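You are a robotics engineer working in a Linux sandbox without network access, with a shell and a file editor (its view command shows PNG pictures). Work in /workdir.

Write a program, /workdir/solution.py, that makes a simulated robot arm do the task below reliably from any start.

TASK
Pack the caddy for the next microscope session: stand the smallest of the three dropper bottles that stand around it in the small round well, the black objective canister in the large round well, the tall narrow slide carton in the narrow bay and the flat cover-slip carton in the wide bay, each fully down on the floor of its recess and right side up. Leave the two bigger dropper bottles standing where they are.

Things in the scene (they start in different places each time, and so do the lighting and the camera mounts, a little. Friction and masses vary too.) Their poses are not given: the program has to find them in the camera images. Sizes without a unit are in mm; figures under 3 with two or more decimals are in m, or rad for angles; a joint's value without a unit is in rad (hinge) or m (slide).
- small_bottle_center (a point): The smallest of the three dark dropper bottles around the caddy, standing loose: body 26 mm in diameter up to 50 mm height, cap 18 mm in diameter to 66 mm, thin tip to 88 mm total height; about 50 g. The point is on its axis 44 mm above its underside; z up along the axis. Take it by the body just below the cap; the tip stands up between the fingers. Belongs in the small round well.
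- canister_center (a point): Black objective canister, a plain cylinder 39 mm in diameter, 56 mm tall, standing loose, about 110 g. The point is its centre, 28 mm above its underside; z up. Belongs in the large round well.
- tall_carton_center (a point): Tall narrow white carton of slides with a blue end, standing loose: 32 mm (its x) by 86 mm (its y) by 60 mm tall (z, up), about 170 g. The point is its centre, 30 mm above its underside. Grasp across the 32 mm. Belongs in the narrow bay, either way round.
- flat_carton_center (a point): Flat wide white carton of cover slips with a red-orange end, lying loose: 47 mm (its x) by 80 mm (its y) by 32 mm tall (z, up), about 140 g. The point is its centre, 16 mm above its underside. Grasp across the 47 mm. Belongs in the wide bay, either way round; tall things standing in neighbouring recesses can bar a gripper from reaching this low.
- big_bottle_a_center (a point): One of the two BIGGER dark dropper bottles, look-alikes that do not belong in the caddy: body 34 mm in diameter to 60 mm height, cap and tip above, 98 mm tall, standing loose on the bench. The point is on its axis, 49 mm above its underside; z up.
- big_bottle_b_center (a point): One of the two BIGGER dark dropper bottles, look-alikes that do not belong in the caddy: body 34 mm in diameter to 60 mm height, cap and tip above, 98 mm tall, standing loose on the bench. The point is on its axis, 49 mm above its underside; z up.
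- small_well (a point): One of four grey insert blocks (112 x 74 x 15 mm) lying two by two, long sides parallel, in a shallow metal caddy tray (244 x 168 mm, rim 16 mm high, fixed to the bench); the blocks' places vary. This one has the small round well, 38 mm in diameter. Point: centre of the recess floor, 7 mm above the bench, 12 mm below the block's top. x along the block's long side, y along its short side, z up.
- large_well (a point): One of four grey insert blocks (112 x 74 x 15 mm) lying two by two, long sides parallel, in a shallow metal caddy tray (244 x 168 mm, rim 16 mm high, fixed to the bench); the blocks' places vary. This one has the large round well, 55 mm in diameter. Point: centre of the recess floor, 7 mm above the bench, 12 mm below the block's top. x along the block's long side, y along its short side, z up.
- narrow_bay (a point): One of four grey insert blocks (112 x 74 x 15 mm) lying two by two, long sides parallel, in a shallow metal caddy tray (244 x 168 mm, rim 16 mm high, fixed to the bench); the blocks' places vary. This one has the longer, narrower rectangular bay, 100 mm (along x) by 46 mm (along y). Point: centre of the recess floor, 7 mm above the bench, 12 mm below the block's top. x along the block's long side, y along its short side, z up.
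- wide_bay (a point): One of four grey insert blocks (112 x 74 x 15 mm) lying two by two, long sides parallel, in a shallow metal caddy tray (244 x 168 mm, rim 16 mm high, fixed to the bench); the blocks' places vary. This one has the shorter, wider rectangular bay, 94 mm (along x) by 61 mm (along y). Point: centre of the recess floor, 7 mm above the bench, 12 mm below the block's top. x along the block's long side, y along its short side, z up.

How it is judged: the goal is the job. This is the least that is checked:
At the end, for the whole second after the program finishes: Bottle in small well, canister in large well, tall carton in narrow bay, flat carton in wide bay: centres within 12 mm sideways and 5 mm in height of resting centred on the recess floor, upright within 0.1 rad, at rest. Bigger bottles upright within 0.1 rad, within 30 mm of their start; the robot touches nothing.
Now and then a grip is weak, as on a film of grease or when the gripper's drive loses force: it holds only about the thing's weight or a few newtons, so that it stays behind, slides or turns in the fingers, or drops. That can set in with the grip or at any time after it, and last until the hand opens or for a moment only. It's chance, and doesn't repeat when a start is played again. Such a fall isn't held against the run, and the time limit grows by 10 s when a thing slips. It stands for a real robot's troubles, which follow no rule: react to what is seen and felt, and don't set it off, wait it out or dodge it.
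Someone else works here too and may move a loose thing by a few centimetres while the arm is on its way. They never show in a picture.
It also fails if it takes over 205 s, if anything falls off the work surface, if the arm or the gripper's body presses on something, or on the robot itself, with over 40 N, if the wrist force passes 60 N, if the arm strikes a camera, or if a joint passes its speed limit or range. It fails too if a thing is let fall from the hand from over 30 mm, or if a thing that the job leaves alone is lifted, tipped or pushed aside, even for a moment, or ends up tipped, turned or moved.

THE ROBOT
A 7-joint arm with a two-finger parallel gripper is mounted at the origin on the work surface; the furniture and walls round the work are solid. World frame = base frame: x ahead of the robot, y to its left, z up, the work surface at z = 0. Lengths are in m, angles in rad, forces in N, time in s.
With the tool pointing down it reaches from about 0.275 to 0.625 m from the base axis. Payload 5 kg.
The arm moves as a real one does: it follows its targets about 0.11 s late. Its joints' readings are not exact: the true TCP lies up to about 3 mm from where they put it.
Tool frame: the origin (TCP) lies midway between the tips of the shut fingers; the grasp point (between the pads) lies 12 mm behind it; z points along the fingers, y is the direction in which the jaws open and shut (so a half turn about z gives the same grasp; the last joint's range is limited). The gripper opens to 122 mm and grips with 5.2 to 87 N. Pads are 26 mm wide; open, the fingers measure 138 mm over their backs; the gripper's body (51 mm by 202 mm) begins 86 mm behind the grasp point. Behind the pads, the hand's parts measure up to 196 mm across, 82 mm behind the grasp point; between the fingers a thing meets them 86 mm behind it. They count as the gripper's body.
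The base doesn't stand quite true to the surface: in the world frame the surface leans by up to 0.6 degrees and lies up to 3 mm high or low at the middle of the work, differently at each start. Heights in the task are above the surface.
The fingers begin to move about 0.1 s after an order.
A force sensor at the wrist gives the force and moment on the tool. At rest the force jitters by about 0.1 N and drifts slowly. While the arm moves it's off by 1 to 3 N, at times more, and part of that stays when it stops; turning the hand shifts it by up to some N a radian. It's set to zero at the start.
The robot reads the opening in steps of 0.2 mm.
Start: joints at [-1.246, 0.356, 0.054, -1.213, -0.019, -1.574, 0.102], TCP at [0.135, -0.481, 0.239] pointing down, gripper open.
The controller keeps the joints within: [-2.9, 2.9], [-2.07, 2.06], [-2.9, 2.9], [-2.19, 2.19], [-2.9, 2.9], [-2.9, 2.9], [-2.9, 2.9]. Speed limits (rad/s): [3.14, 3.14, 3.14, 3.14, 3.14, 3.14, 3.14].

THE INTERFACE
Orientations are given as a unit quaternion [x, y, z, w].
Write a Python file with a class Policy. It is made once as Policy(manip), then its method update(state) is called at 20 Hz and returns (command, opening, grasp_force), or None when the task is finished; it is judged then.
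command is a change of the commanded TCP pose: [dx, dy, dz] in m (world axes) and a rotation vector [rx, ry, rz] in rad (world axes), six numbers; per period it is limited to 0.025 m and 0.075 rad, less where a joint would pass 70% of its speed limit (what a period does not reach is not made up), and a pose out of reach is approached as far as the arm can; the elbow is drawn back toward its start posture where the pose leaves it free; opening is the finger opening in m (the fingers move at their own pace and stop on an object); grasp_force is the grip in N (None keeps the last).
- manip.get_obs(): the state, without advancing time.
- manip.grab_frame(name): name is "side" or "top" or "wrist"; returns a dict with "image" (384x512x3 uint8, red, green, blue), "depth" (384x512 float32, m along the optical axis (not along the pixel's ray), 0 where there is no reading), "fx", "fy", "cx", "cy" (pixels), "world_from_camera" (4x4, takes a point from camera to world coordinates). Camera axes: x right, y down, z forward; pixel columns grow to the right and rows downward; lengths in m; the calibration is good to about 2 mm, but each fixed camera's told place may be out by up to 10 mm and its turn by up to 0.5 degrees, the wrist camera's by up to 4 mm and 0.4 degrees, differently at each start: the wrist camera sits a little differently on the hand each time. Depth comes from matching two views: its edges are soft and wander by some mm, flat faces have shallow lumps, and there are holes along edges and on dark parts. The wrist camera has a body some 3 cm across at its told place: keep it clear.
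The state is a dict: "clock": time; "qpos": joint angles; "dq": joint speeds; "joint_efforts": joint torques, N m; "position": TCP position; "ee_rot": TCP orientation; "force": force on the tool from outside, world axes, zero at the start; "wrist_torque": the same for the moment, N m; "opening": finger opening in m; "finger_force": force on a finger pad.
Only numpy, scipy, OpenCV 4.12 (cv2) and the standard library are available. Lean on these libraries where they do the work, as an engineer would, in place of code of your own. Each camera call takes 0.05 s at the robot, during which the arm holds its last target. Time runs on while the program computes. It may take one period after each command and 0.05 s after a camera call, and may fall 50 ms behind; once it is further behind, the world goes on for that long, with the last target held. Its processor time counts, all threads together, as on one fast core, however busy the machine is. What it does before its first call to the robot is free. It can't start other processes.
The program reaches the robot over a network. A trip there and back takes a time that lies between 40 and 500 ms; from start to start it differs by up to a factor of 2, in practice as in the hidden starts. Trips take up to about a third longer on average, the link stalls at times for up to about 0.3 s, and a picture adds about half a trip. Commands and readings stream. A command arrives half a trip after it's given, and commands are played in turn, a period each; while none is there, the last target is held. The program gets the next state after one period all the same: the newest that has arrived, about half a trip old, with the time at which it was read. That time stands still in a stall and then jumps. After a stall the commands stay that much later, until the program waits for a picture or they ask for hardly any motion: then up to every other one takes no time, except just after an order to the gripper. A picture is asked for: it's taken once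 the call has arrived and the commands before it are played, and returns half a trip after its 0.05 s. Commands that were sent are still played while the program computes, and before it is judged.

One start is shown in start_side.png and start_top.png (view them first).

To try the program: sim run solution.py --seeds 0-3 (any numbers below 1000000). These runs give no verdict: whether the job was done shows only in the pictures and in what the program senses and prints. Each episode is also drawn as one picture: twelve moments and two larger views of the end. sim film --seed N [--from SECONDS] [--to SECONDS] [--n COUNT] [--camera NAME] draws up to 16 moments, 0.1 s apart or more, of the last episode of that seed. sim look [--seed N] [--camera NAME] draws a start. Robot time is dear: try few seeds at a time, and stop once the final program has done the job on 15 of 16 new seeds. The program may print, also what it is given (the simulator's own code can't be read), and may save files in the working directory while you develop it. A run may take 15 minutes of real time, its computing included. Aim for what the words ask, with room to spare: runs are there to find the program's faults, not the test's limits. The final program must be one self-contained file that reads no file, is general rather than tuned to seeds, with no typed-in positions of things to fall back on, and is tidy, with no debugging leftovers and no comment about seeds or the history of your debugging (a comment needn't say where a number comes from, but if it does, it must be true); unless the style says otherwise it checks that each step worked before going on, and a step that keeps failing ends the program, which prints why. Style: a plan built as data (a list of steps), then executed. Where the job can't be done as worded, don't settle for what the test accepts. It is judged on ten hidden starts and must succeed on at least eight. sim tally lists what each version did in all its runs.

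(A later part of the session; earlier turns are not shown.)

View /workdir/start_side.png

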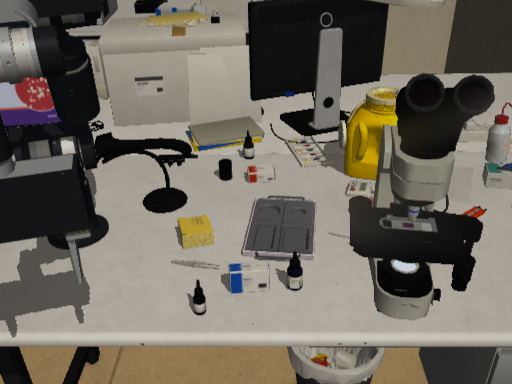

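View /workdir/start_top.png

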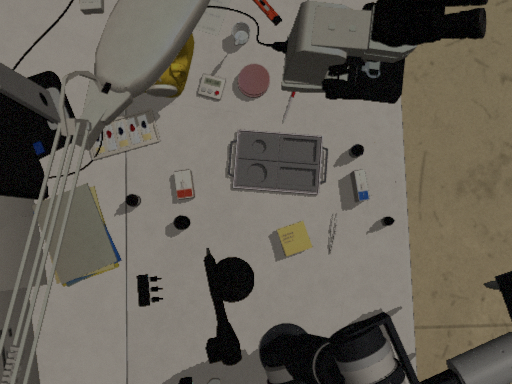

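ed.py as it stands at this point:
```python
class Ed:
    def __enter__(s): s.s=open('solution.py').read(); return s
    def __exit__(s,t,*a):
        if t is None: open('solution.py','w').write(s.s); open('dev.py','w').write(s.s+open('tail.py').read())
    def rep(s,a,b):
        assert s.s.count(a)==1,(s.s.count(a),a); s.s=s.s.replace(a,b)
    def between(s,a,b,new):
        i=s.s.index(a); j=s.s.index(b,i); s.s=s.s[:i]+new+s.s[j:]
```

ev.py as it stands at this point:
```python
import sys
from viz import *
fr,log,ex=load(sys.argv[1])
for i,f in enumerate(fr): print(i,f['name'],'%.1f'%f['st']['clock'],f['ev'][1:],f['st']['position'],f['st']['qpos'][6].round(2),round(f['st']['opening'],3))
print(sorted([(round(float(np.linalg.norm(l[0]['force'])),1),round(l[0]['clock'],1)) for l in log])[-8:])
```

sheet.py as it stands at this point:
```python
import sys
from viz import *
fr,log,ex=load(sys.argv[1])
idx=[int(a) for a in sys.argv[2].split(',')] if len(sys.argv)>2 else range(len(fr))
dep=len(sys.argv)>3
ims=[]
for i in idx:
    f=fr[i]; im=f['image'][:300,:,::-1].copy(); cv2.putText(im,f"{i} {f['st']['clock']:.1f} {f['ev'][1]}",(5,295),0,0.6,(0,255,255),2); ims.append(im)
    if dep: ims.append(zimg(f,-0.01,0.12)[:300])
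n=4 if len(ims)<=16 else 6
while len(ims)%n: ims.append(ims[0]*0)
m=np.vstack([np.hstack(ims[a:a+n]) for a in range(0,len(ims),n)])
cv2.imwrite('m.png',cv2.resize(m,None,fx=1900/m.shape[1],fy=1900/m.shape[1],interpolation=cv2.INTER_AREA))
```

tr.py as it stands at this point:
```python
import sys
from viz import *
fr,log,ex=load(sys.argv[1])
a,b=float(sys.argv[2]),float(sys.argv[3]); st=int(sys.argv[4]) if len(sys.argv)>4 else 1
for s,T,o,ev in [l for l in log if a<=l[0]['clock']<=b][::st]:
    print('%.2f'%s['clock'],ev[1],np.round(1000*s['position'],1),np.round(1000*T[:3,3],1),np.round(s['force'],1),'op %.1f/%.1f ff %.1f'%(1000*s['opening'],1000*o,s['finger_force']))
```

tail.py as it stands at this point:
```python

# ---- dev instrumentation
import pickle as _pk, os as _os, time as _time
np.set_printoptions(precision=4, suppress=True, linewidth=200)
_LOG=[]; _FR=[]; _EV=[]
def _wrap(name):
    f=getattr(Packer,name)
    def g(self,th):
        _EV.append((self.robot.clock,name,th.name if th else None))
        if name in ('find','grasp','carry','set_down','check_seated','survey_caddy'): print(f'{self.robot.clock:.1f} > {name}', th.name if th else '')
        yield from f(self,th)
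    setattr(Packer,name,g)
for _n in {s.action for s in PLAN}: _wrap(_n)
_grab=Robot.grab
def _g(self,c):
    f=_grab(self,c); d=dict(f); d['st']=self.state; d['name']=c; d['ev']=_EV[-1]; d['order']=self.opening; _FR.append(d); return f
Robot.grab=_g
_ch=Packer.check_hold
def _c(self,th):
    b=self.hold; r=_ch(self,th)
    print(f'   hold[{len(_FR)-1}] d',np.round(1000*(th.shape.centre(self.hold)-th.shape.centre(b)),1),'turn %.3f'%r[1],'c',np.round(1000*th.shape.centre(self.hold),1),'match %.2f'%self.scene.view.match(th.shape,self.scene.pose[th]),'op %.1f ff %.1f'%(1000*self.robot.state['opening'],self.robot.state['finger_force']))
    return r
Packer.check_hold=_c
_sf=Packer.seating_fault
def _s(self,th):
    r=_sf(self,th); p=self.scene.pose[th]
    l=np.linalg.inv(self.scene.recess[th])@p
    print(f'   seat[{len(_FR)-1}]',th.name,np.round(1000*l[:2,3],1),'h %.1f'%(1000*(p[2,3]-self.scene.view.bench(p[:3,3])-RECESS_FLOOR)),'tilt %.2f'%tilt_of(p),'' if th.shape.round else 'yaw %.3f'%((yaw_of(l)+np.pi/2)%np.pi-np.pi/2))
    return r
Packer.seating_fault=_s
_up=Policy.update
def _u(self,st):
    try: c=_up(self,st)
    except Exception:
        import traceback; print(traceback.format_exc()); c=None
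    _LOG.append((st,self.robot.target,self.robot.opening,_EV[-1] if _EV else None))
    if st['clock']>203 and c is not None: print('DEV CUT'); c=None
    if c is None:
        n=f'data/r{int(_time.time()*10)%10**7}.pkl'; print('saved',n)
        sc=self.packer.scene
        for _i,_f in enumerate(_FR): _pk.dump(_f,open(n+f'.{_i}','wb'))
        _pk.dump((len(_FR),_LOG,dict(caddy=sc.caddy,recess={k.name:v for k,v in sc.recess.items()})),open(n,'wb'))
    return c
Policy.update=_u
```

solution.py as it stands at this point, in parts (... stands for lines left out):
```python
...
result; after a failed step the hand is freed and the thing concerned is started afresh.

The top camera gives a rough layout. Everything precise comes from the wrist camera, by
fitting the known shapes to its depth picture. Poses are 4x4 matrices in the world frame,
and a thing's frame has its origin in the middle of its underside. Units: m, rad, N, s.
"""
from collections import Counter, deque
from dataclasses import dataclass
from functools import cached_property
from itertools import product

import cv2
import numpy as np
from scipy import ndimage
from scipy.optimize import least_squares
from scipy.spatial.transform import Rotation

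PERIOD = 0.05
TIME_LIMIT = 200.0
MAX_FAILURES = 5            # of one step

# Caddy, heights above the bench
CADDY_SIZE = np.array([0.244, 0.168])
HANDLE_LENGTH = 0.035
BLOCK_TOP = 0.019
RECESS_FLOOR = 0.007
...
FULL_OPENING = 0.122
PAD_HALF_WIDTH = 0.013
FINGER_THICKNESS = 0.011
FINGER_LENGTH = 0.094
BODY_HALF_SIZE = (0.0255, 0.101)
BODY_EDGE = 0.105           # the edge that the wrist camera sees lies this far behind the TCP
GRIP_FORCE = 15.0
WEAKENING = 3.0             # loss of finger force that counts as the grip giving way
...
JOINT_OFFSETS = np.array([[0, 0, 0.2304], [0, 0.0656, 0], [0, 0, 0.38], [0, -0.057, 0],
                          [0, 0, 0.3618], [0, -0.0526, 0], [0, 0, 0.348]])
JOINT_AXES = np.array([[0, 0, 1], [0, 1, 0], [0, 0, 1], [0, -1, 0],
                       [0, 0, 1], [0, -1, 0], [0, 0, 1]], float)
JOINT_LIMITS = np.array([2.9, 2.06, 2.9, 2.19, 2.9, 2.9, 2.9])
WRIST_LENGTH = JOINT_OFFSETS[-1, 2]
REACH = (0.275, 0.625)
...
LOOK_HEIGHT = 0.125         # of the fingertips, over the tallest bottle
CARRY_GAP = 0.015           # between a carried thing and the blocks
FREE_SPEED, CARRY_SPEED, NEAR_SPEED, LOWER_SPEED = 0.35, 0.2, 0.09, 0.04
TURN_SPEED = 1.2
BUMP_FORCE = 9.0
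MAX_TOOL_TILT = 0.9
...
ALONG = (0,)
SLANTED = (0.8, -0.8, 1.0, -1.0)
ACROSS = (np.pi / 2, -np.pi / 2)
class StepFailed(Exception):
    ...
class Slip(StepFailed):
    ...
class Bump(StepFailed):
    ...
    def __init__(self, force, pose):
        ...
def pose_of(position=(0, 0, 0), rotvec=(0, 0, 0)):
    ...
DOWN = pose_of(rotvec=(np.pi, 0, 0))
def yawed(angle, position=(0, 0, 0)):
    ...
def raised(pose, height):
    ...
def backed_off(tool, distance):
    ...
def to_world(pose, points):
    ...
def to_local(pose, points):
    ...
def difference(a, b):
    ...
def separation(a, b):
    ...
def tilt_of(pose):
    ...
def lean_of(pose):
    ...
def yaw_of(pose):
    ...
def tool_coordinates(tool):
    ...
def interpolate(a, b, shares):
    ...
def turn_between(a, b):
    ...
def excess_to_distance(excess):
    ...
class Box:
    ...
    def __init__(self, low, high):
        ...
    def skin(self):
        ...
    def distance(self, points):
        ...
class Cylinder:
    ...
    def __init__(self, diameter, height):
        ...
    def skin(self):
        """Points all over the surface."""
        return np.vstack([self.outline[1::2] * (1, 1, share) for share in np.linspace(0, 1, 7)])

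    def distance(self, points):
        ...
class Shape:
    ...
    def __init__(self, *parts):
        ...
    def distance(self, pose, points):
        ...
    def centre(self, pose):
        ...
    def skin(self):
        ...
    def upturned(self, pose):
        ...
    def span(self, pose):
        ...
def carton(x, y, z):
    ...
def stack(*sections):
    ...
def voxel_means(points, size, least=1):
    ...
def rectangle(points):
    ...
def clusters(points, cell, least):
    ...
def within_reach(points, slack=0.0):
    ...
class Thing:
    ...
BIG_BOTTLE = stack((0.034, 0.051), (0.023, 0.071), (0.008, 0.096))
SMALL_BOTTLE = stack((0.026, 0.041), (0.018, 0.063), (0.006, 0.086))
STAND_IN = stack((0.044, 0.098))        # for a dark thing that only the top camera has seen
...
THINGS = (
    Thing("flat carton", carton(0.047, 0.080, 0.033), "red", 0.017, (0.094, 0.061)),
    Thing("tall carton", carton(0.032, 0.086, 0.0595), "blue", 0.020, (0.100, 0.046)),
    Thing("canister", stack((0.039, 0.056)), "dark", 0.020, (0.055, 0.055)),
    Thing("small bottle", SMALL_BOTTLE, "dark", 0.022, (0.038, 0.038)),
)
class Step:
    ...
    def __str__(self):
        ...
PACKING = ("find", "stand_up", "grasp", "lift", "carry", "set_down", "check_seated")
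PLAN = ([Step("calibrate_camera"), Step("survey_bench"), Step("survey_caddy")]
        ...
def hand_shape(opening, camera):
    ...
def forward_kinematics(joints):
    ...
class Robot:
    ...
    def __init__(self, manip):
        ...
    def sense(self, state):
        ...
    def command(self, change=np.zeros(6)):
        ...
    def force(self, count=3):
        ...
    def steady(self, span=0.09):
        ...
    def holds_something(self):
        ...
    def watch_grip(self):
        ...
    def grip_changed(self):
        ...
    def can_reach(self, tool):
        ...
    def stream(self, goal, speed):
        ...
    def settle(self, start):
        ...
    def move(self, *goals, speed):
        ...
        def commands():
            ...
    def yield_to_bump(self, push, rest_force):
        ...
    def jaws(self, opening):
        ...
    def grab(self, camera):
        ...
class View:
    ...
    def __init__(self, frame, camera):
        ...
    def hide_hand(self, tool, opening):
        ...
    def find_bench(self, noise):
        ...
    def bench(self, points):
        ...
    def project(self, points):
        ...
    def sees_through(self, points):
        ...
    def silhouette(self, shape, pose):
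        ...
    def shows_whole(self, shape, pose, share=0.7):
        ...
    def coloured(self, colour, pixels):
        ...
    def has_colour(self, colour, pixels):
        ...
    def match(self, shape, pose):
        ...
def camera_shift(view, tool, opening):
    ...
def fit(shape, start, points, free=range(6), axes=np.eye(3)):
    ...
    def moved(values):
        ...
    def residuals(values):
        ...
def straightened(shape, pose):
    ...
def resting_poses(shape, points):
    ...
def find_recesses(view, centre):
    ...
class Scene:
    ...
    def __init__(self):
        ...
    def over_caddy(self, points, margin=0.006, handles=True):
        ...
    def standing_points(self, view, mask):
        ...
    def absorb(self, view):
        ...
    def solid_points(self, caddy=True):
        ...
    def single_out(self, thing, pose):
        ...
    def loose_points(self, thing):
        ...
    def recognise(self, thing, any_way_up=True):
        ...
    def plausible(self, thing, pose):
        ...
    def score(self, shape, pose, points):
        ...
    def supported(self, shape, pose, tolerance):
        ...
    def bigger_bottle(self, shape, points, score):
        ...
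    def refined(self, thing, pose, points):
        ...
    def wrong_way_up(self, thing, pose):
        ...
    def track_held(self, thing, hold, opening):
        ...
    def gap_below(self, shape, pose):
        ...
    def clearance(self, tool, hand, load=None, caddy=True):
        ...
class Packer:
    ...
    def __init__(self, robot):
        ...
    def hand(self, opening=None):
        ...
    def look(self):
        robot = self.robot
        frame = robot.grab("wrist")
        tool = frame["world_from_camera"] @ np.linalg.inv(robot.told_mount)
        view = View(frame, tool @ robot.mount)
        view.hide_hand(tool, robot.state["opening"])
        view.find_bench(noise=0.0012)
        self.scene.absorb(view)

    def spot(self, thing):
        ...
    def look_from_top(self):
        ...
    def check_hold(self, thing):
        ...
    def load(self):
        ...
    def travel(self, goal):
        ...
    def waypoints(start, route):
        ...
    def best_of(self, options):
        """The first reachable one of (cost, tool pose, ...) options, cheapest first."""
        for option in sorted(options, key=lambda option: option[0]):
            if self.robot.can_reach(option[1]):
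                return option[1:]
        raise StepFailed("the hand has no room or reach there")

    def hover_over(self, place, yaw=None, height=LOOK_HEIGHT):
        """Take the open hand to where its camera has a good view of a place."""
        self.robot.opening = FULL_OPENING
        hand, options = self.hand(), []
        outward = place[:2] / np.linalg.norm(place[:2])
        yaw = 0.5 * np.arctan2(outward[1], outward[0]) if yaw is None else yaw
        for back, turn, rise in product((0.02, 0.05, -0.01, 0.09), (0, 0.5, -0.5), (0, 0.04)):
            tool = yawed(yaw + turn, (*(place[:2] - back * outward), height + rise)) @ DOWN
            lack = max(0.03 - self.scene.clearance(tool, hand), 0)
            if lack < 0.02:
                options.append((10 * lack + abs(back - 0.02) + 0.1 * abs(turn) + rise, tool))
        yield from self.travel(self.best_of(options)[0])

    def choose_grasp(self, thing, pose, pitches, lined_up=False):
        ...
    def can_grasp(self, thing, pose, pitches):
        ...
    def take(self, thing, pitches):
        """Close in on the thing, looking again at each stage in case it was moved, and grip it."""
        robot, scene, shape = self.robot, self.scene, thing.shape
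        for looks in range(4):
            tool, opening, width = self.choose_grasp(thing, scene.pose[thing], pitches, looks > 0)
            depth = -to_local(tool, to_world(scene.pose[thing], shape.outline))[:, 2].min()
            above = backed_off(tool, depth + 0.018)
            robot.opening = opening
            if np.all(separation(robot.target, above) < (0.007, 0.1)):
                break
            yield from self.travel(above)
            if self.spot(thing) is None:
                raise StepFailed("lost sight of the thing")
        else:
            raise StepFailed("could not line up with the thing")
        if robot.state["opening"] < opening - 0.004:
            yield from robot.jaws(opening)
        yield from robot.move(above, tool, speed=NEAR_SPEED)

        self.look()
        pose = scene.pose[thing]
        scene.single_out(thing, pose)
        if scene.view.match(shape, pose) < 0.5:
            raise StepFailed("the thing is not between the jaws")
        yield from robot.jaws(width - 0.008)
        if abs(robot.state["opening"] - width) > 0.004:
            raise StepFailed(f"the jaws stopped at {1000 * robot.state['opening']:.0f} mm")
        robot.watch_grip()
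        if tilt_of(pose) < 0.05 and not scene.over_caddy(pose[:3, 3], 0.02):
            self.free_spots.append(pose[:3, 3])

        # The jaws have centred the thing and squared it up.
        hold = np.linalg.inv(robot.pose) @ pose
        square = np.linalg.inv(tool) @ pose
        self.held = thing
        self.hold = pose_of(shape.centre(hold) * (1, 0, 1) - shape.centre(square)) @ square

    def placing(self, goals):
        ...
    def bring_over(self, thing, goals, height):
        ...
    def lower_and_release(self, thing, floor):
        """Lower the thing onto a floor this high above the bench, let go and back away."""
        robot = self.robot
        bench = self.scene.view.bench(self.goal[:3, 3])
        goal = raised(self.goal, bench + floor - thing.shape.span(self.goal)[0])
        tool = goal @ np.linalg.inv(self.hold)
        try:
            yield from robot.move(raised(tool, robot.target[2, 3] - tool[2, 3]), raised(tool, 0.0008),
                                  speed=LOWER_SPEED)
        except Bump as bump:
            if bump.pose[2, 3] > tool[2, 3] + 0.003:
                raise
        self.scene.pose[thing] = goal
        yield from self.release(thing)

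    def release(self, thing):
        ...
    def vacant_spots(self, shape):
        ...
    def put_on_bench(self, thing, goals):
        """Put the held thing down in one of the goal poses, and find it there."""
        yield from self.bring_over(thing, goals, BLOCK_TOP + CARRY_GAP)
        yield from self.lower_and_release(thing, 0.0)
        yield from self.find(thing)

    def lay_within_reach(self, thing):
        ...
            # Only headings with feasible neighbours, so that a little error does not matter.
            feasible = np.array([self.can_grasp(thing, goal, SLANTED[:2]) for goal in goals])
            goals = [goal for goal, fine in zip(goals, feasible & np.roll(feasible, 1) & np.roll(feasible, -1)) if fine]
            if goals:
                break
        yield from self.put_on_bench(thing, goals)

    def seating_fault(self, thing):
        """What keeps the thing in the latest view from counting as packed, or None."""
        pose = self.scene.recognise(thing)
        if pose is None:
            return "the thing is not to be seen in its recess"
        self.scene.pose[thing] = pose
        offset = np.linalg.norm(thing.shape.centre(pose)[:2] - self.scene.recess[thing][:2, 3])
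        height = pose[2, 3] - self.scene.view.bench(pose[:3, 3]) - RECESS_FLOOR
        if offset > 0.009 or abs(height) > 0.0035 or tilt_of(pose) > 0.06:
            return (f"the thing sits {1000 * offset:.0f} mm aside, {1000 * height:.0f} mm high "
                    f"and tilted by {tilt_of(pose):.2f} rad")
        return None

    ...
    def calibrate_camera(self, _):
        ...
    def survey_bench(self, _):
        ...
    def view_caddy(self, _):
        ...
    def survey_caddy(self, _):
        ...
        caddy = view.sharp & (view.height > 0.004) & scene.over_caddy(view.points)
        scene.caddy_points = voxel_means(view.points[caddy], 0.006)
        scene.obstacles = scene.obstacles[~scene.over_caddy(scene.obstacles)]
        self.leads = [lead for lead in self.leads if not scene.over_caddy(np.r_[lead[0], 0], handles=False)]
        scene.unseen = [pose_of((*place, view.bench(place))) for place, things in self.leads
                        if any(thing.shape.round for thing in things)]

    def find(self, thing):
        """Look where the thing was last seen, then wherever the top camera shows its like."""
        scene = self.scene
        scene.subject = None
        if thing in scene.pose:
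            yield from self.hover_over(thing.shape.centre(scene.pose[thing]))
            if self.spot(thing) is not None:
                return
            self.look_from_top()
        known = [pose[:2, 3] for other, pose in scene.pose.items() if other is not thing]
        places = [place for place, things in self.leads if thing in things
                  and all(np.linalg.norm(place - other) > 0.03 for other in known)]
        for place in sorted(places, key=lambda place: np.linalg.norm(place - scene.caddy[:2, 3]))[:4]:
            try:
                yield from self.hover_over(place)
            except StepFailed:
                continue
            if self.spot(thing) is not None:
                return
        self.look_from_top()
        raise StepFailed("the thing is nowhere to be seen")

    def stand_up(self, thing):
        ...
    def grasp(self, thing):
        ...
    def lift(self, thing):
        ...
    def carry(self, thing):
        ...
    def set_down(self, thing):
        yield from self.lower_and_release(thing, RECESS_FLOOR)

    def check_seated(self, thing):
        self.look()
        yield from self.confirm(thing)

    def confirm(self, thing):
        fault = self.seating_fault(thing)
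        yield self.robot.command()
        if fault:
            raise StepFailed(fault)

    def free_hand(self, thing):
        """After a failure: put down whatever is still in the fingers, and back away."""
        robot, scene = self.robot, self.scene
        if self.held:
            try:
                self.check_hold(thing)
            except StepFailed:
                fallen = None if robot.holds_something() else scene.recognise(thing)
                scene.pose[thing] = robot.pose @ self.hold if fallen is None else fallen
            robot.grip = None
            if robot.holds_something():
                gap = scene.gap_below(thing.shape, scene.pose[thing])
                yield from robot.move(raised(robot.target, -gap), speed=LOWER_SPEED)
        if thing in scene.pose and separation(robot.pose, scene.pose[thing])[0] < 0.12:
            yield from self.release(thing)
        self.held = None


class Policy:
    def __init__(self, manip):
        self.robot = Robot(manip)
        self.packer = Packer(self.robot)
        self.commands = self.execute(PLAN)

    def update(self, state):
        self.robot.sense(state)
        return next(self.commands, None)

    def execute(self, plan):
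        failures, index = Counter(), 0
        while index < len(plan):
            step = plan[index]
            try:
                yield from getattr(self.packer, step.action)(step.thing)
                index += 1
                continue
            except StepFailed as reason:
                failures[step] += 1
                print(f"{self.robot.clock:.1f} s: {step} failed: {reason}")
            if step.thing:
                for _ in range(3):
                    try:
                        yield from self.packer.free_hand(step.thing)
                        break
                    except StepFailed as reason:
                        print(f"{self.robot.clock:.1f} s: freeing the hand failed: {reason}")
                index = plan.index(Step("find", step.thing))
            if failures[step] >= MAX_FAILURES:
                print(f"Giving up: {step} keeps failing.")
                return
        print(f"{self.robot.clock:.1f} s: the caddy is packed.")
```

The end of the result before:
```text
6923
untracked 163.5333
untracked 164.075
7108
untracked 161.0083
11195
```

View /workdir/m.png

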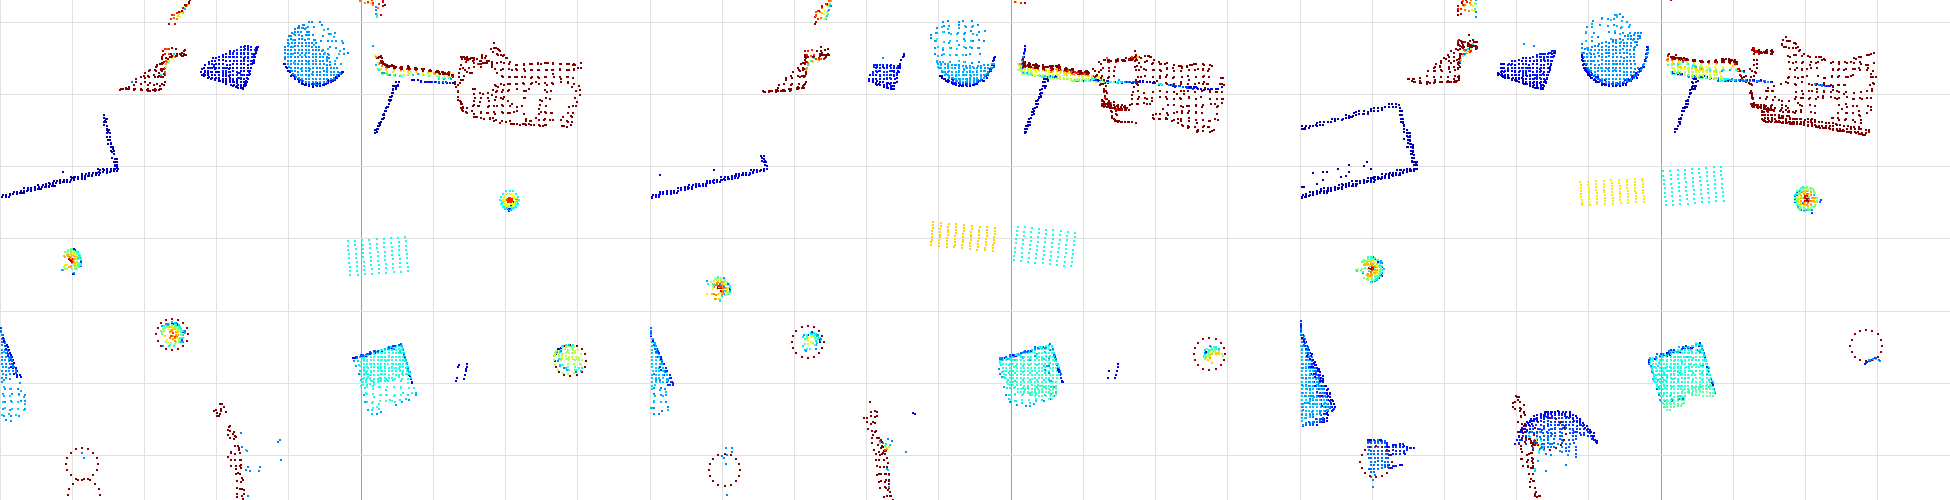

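```bash
cd /workdir; python3 - <<'E'
from ed import Ed
with Ed() as e:
    e.rep('''        return np.vstack([self.outline[1::2] * (1, 1, share) for share in np.linspace(0, 1, 7)])
''','''        rim = self.outline[1::2]
        return np.vstack([rim * (1, 1, share) for share in np.linspace(0, 1, 7)]
                         + [rim * (share, share, height) for share in (0.1, 0.5) for height in (0, 1)])
''')
    e.rep('TIME_LIMIT = 200.0\n','')
    e.between('PLAN = (','\n\n# ------','''FINAL_CHECK = [Step("view_caddy")] + [Step("confirm", thing) for thing in THINGS]
PLAN = ([Step("calibrate_camera"), Step("survey_bench"), Step("survey_caddy")]
        + [Step(action, thing) for thing in THINGS for action in PACKING]
        + FINAL_CHECK)
''')
    e.s=e.s[:e.s.index('    def execute(self, plan):')]+'''    def execute(self, plan):
        """Do the first step that is not done yet, until none is left."""
        done, failures = set(), Counter()
        while step := next((step for step in plan if step not in done), None):
            packing = {Step(action, step.thing) for action in PACKING}
            try:
                already_packed = yield from getattr(self.packer, step.action)(step.thing)
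                done |= packing if already_packed else {step}
            except StepFailed as reason:
                print(f"{self.robot.clock:.1f} s: {step} failed: {reason}")
                failures[step] += 1
                if step.thing:
                    done -= packing | set(FINAL_CHECK)
                    yield from self.packer.free_hand(step.thing)
                if failures[step] == MAX_FAILURES:
                    print(f"Giving up: {step} has failed {MAX_FAILURES} times, last because {reason}.")
                    return
        print(f"{self.robot.clock:.1f} s: the caddy is packed.")
'''
    e.between('    def free_hand','\n\nclass Policy','''    def free_hand(self, thing):
        """After a failure: put down whatever is still in the fingers, and back away."""
        robot, scene = self.robot, self.scene
        if self.held:
            try:
                self.check_hold(thing)
            except StepFailed:
                fallen = None if robot.holds_something() else scene.recognise(thing)
                scene.pose[thing] = robot.pose @ self.hold if fallen is None else fallen
            robot.grip = None
            if robot.holds_something():
                gap = scene.gap_below(thing.shape, scene.pose[thing])
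                with suppress(Bump):
                    yield from robot.move(raised(robot.target, -gap), speed=LOWER_SPEED)
        if self.held or (thing in scene.pose and separation(robot.pose, scene.pose[thing])[0] < 0.12):
            with suppress(Bump):
                yield from self.release(thing)
''')
    e.rep('from dataclasses','from contextlib import suppress\nfrom dataclasses')
    e.rep('''    def find(self, thing):
        """Look where''','''    def find(self, thing):
        """Locate the thing. Returns whether it is packed already, having dropped into its recess."""
        yield from self.search(thing)
        return self.seating_fault(thing) is None

    def search(self, thing):
        """Look where''')
    e.rep('''        yield from self.lower_and_release(thing, 0.0)
        yield from self.find(thing)''','''        yield from self.lower_and_release(thing, 0.0)
        yield from self.search(thing)''')
    e.between('    def seating_fault','        offset = np','''    def seating_fault(self, thing):
        """What keeps the thing, as last seen, from counting as packed; None if nothing does."""
        pose = self.scene.pose[thing]
''')
    e.between('    def confirm(self','    def free_hand','''    def confirm(self, thing):
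        """Check in the latest view that the thing stands on the floor of its recess."""
        pose = self.scene.recognise(thing)
        yield self.robot.command()
        if pose is None:
            raise StepFailed("the thing is not to be seen in its recess")
        self.scene.pose[thing], self.scene.subject = pose, None
        if fault := self.seating_fault(thing):
            raise StepFailed(fault)

''')
    e.rep('''        self.robot.opening = FULL_OPENING
        hand, options = self.hand(), []
''','''        robot = self.robot
        widths = np.linspace(robot.opening, FULL_OPENING, 4)
        if min(self.scene.clearance(robot.target, self.hand(width)) for width in widths) < 0.008:
            rise = max(LOOK_HEIGHT - robot.target[2, 3], 0)
            yield from robot.move(raised(robot.target, rise), speed=CARRY_SPEED)
        robot.opening = FULL_OPENING
        hand, options = self.hand(), []
''')
    e.rep(', yaw=None, height=LOOK_HEIGHT):',', yaw=None):')
    e.rep('height + rise)) @ DOWN','LOOK_HEIGHT + rise)) @ DOWN')
    e.rep('if robot.state["opening"] < opening - 0.004:','if abs(robot.state["opening"] - opening) > 0.004:')
E
sed -i "s/^    print(f'   seat/    if _EV[-1][1]!='find': print(f'   seat/; s/        yield from f(self,th)/        return (yield from f(self,th))/" tail.py; cat solution.py tail.py > dev.py
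(cat dev.py; echo "SALT=0; WHICH=['flat carton','small bottle']"; cat drop.py) > dev2.py; (cat dev.py; echo "SALT=0; WHICH=['tall carton','canister']"; cat drop.py) > dev3.py;  (sim run dev2.py --seeds 8-9; sim run dev3.py --seeds 10-11) | grep -v -e 'seat\[' -e '> set_d' -e '> check' -e 'turn 0.000.*ff 1[45]'
```

```text
seed 8: ran (103.16 s, 5.68 s of it while the program computed)
  peaks (forces smoothed over 0.04 s; joint_speed as a share of its limit): {'wrist_N': 6.68, 'joint_speed': 0.59}; upsets: ['small_bottle was moved 16 mm at 25.5 s']
  printed:
    0.9 > survey_caddy 
    5.2 > find flat carton
    8.4 > grasp flat carton
    15.1 > carry flat carton
    17.0 DROP at [ 0.4758 -0.011   0.0538]
    18.1 s: the grip gave way on the flat carton
    18.6 s: carry (flat carton) failed: the thing is no longer in the fingers
    21.1 > find flat carton
    24.3 > find tall carton
    27.0 > grasp tall carton
    33.8 s: lift (tall carton) failed: the thing slid 33 mm and turned 0.00 rad
    35.8 > find tall carton
    37.4 > grasp tall carton
    43.9 > carry tall carton
    52.3 > find canister
    56.2 > grasp canister
    63.0 > carry canister
    71.6 > find small bottle
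    74.5 > grasp small bottle
    81.5 > carry small bottle
    84.5 DROP at [0.5436 0.0853 0.1044]
    85.6 s: the grip gave way on the small bottle
    86.0 s: carry (small bottle) failed: the thing is no longer in the fingers
    88.2 > find small bottle
    89.8 s: stand_up (small bottle) failed: the hand has no room or reach there
    89.8 > find small bottle
    90.9 s: stand_up (small bottle) failed: the hand has no room or reach there
    92.4 > find small bottle
    94.1 s: stand_up (small bottle) failed: the hand has no room or reach there
    95.6 > find small bottle
    97.1 s: stand_up (small bottle) failed: the hand has no room or reach there
    98.7 > find small bottle
    100.1 s: stand_up (small bottle) failed: the hand has no room or reach there
    Giving up: stand_up (small bottle) has failed 5 times, last because the hand has no room or reach there.
    saved data/r2212420.pkl
seed 9: ran (169.26 s, 5.26 s of it while the program computed)
  peaks (forces smoothed over 0.04 s; joint_speed as a share of its limit): {'wrist_N': 3.8, 'joint_speed': 0.66}; upsets: ['small_bottle was moved 22 mm at 3.1 s']
  printed:
    1.2 > survey_caddy 
    5.9 > find flat carton
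    9.0 > grasp flat carton
    16.9 > carry flat carton
    18.5 DROP at [ 0.5671 -0.0538  0.0504]
    20.5 s: the grip gave way on the flat carton
    21.2 s: carry (flat carton) failed: the thing is no longer in the fingers
    24.1 > find flat carton
    27.7 > find tall carton
    30.9 > grasp tall carton
    38.9 > carry tall carton
    48.4 > find canister
    57.2 > grasp canister
    66.0 > carry canister
    75.0 > find small bottle
    81.3 > grasp small bottle
    89.9 > carry small bottle
    91.2 DROP at [ 0.3856 -0.1601  0.0549]
    93.1 s: the grip gave way on the small bottle
    93.8 s: carry (small bottle) failed: the thing is no longer in the fingers
    96.7 > find small bottle
    147.1 > grasp small bottle
    155.7 > carry small bottle
    167.6 s: the caddy is packed.
    saved data/r2212764.pkl
seed 8 drawn, picture: /workdir/pics/film_19_8.png
seed 9 drawn, picture: /workdir/pics/film_19_9.png
2 run
seed 10: ran (99.66 s, 2.59 s of it while the program computed)
  peaks (forces smoothed over 0.04 s; joint_speed as a share of its limit): {'wrist_N': 9.47, 'joint_speed': 0.46}
  printed:
    0.9 > survey_caddy 
    5.9 > find flat carton
    8.4 > grasp flat carton
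    15.6 > carry flat carton
    17.6 s: the grip gave way on the flat carton
    25.4 > find tall carton
    29.2 > grasp tall carton
    36.4 > carry tall carton
    38.7 DROP at [0.5041 0.0677 0.0545]
    39.7 s: the grip gave way on the tall carton
    40.2 s: carry (tall carton) failed: the thing has slid down through the fingers
    42.6 > find tall carton
    45.7 > find canister
    49.3 > grasp canister
    56.4 > carry canister
    63.0 > find small bottle
    66.9 > grasp small bottle
    74.0 s: lift (small bottle) failed: the grip gave way
    76.7 > find small bottle
    78.7 > grasp small bottle
    86.2 > carry small bottle
    98.0 s: the caddy is packed.
    saved data/r2213557.pkl
seed 11: ran (121.13 s, 3.87 s of it while the program computed)
  peaks (forces smoothed over 0.04 s; joint_speed as a share of its limit): {'wrist_N': 35.08, 'joint_speed': 0.55}
  printed:
    0.9 > survey_caddy 
    5.6 > find flat carton
    9.0 > grasp flat carton
    15.9 > carry flat carton
    23.1 > find tall carton
    26.3 > grasp tall carton
    33.6 > carry tall carton
    34.4 DROP at [ 0.4788 -0.1487  0.0506]
    36.0 s: the grip gave way on the tall carton
    36.5 s: carry (tall carton) failed: the thing is no longer in the fingers
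    39.3 > find tall carton
    42.1 > grasp tall carton
    51.1 > carry tall carton
    58.1 > find canister
    61.0 > grasp canister
    68.8 > carry canister
    71.2 DROP at [ 0.4381 -0.0071  0.0514]
    72.2 s: the grip gave way on the canister
    72.8 s: carry (canister) failed: the thing is no longer in the fingers
    77.7 > find canister
    80.3 > find small bottle
    91.7 s: find (small bottle) failed: the thing is nowhere to be seen
    91.7 > find small bottle
    99.4 > grasp small bottle
    107.0 > carry small bottle
    119.5 s: the caddy is packed.
    saved data/r2213722.pkl
seed 10 drawn, picture: /workdir/pics/film_21_10.png
seed 11 drawn, picture: /workdir/pics/film_21_11.png
2 run
```

```bash
cd /workdir; python3 ev.py data/r2213722.pkl | tail -24; python3 sheet.py data/r2213722.pkl 1,13,14,15,24,25,26,27,28,29,30,31,32,33,34,35; cp m.png m2.png; python3 ev.py data/r2212420.pkl | tail -12;  python3 sheet.py data/r2212420.pkl 30,31,32,33,34,35,36,37; python3 tr.py data/r2213722.pkl 71.5 78 3
```

View /workdir/m.png

View /workdir/m2.png

```text
17 wrist 48.2 ('grasp', 'tall carton') [ 0.4858 -0.1443  0.0269] -1.53 0.102
18 wrist 51.1 ('lift', 'tall carton') [ 0.486  -0.1445  0.0605] -1.51 0.03
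19 wrist 54.0 ('carry', 'tall carton') [ 0.5302 -0.0452  0.0504] -1.38 0.03
20 wrist 58.0 ('check_seated', 'tall carton') [ 0.5302 -0.0453  0.0836] -1.4 0.05
21 wrist 61.0 ('find', 'canister') [0.3501 0.2548 0.1255] 0.41 0.122
22 wrist 63.3 ('grasp', 'canister') [0.3657 0.2639 0.0687] 0.19 0.109
23 wrist 66.0 ('grasp', 'canister') [0.366  0.2672 0.0157] 0.19 0.109
24 wrist 68.8 ('lift', 'canister') [0.3664 0.2676 0.0508] 0.19 0.039
25 wrist 72.8 ('carry', 'canister') [ 0.4566 -0.0333  0.0513] -0.66 0.041
26 wrist 73.4 ('carry', 'canister') [ 0.4564 -0.0334  0.0511] -0.65 0.041
27 wrist 80.3 ('find', 'canister') [ 0.4351 -0.0321  0.1253] 0.04 0.122
28 wrist 83.3 ('find', 'small bottle') [ 0.5239 -0.2062  0.1249] -0.12 0.122
29 wrist 88.1 ('find', 'small bottle') [0.4071 0.4057 0.125 ] 0.54 0.122
30 wrist 91.1 ('find', 'small bottle') [0.1536 0.3716 0.1251] 0.71 0.122
31 top 91.7 ('find', 'small bottle') [0.1536 0.3717 0.1251] 0.71 0.122
32 wrist 96.8 ('find', 'small bottle') [ 0.531  -0.1984  0.125 ] -0.14 0.122
33 wrist 99.4 ('find', 'small bottle') [ 0.3049 -0.2597  0.125 ] -0.28 0.122
34 wrist 101.5 ('grasp', 'small bottle') [ 0.3311 -0.277   0.1009] -0.11 0.096
35 wrist 104.2 ('grasp', 'small bottle') [ 0.3314 -0.2758  0.019 ] -0.11 0.096
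36 wrist 107.0 ('lift', 'small bottle') [ 0.3315 -0.2761  0.0524] -0.1 0.024
37 wrist 113.0 ('carry', 'small bottle') [0.5466 0.0672 0.051 ] 0.67 0.024
38 wrist 117.1 ('check_seated', 'small bottle') [0.5474 0.0675 0.1096] 0.65 0.044
39 wrist 119.3 ('view_caddy', None) [0.427  0.0244 0.1258] 0.32 0.122
[(27.8, 74.7), (30.0, 74.4), (30.4, 74.9), (30.9, 74.7), (30.9, 74.8), (31.7, 74.8), (36.0, 74.5), (37.9, 74.5)]
27 wrist 74.5 ('find', 'small bottle') [ 0.536  -0.1981  0.1251] -0.08 0.122
28 wrist 76.2 ('grasp', 'small bottle') [ 0.5543 -0.2035  0.1025] -0.24 0.096
29 wrist 78.8 ('grasp', 'small bottle') [ 0.5534 -0.2038  0.0207] -0.24 0.096
30 wrist 81.5 ('lift', 'small bottle') [ 0.5535 -0.2036  0.0544] -0.24 0.024
31 wrist 86.0 ('carry', 'small bottle') [0.543  0.0953 0.1011] 0.23 0.018
32 wrist 86.4 ('carry', 'small bottle') [0.5431 0.0953 0.1011] 0.23 0.018
33 wrist 89.8 ('find', 'small bottle') [0.5054 0.1074 0.1254] 0.21 0.122
34 wrist 90.9 ('find', 'small bottle') [0.5055 0.1071 0.1246] 0.21 0.122
35 wrist 94.1 ('find', 'small bottle') [0.5058 0.1074 0.1245] 0.2 0.122
36 wrist 97.1 ('find', 'small bottle') [0.5058 0.1073 0.1251] 0.2 0.122
37 wrist 100.1 ('find', 'small bottle') [0.5053 0.1076 0.125 ] 0.2 0.122
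[(3.9, 6.9), (4.0, 17.2), (4.0, 25.0), (4.1, 17.0), (4.4, 42.8), (4.7, 2.7), (5.9, 88.6), (13.2, 2.7)]
71.51 carry [415.9  29.3  52.3] [454.1 -30.6  51.4] [ 0.9  1.1 -0.5] op 38.8/31.0 ff 15.0
71.66 carry [431.6   4.   52.6] [455.8 -33.1  51.4] [-0.6  0.6 -0.1] op 38.8/31.0 ff 15.0
71.78 carry [443.4 -16.3  52.9] [455.8 -33.1  51.4] [0.3 0.7 0.9] op 42.2/31.0 ff 0.0
71.95 carry [454.  -31.5  52.5] [455.8 -33.1  51.4] [ 0.5  0.5 -0. ] op 42.6/31.0 ff 0.1
72.09 carry [456.1 -33.5  51.8] [455.8 -33.1  51.4] [ 0.5 -0.   0.1] op 41.3/31.0 ff 14.4
73.61 carry [456.4 -33.4  51.1] [456.4 -33.4  50.3] [ 0.7 -1.8  6.4] op 41.3/31.0 ff 15.1
73.76 carry [456.4 -33.4  51.1] [456.4 -33.4  47. ] [ 0.6 -1.9  6.4] op 41.3/31.0 ff 15.1
73.91 carry [456.4 -33.4  51.1] [456.4 -33.4  41.9] [ 0.6 -1.5  6.3] op 41.3/31.0 ff 15.1
74.05 carry [456.4 -33.6  50.8] [456.4 -33.4  36.3] [ 0.7 -1.4  9.1] op 41.3/31.0 ff 15.6
74.20 carry [457.3 -35.6  49.5] [456.4 -33.4  31.2] [ 2.1 -2.1  6.8] op 41.3/31.0 ff 15.3
74.35 carry [459.9 -34.4  48. ] [456.4 -33.4  29.4] [ 1.1  0.2 21. ] op 41.3/31.0 ff 17.2
74.47 carry [460.9 -33.6  47.3] [456.4 -33.4  38. ] [-1.6  1.8 37.8] op 41.3/31.0 ff 18.4
74.65 carry [453.4 -27.7  37.4] [456.4 -33.4  48.2] [-8.1  3.  26.4] op 38.8/31.0 ff 15.0
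74.81 carry [453.5 -27.2  35.7] [456.4 -33.4  51.1] [-8.9  2.4 30.3] op 38.8/31.0 ff 15.0
74.92 carry [453.4 -27.2  35.9] [456.4 -33.4  51.1] [-1.4  0.7  8.7] op 38.8/31.0 ff 15.0
75.11 carry [453.5 -28.5  44.4] [456.4 -33.4  51.1] [ 0.6  0.3 -0.6] op 38.8/31.0 ff 15.0
75.25 carry [454.8 -30.9  49.7] [456.4 -33.4  51.1] [ 0.3  0.5 -0. ] op 38.8/31.0 ff 15.0
75.40 carry [455.1 -32.4  50.6] [456.4 -33.4  51.1] [ 0.7  0.3 -0.9] op 38.8/31.0 ff 15.0
75.54 carry [455.5 -33.2  51. ] [456.4 -33.4  51.1] [ 0.6  0.1 -0.6] op 38.8/31.0 ff 15.0
75.71 carry [455.8 -33.5  51.3] [456.4 -33.4  51.1] [ 0.7  0.2 -0.5] op 38.8/31.0 ff 15.0
75.84 carry [456.1 -33.2  51.6] [456.4 -33.4  51.1] [ 0.4  0.4 -0.6] op 38.8/57.0 ff 15.0
76.01 carry [456.4 -33.1  51.8] [456.4 -33.4  51.1] [ 0.4  0.4 -0.8] op 38.8/57.0 ff 15.0
76.14 carry [456.7 -33.   51.9] [456.4 -33.4  51.1] [ 0.4  0.6 -0.4] op 38.8/57.0 ff 15.0
76.30 carry [457.  -33.1  52.2] [456.4 -33.4  51.1] [0.6 0.5 0.6] op 45.1/57.0 ff 0.0
76.42 carry [457.2 -33.1  52.2] [456.4 -33.4  52. ] [0.5 0.6 0.5] op 55.6/57.0 ff 0.0
76.59 carry [456.4 -33.2  51.7] [456.4 -33.4  63.6] [0.5 0.4 0.3] op 57.0/57.0 ff 0.0
76.76 carry [456.1 -33.1  51.5] [456.4 -33.3  82. ] [0.6 0.5 0.2] op 57.0/57.0 ff 0.0
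76.91 carry [456.  -33.1  52.3] [456.4 -33.3  99. ] [ 1.4  0.1 -0.3] op 57.0/57.0 ff 0.0
77.05 carry [451.7 -33.2  59.5] [456.4 -33.3 106.5] [-0.   0.3 -0.9] op 57.0/57.0 ff 0.0
77.19 carry [453.7 -33.3  76.5] [456.4 -33.3 106.5] [0.5 0.  0.5] op 57.0/57.0 ff 0.0
77.35 carry [454.3 -33.3  95.1] [456.4 -33.3 106.5] [0.7 0.6 0.6] op 57.0/57.0 ff 0.0
77.49 carry [455.3 -33.2 105. ] [456.4 -33.3 106.5] [0.5 0.8 0.6] op 57.0/57.0 ff 0.0
77.66 find [455.2 -33.  106.4] [456.3 -33.3 106.7] [ 0.6  0.5 -0.2] op 57.0/122.0 ff 0.0
77.78 find [455.4 -33.1 106.6] [454.3 -33.2 108.4] [ 0.8  0.3 -0. ] op 57.0/122.0 ff 0.0
77.96 find [455.6 -33.  106.7] [450.6 -33.1 111.7] [ 0.7  0.4 -0. ] op 57.0/122.0 ff 0.0
```

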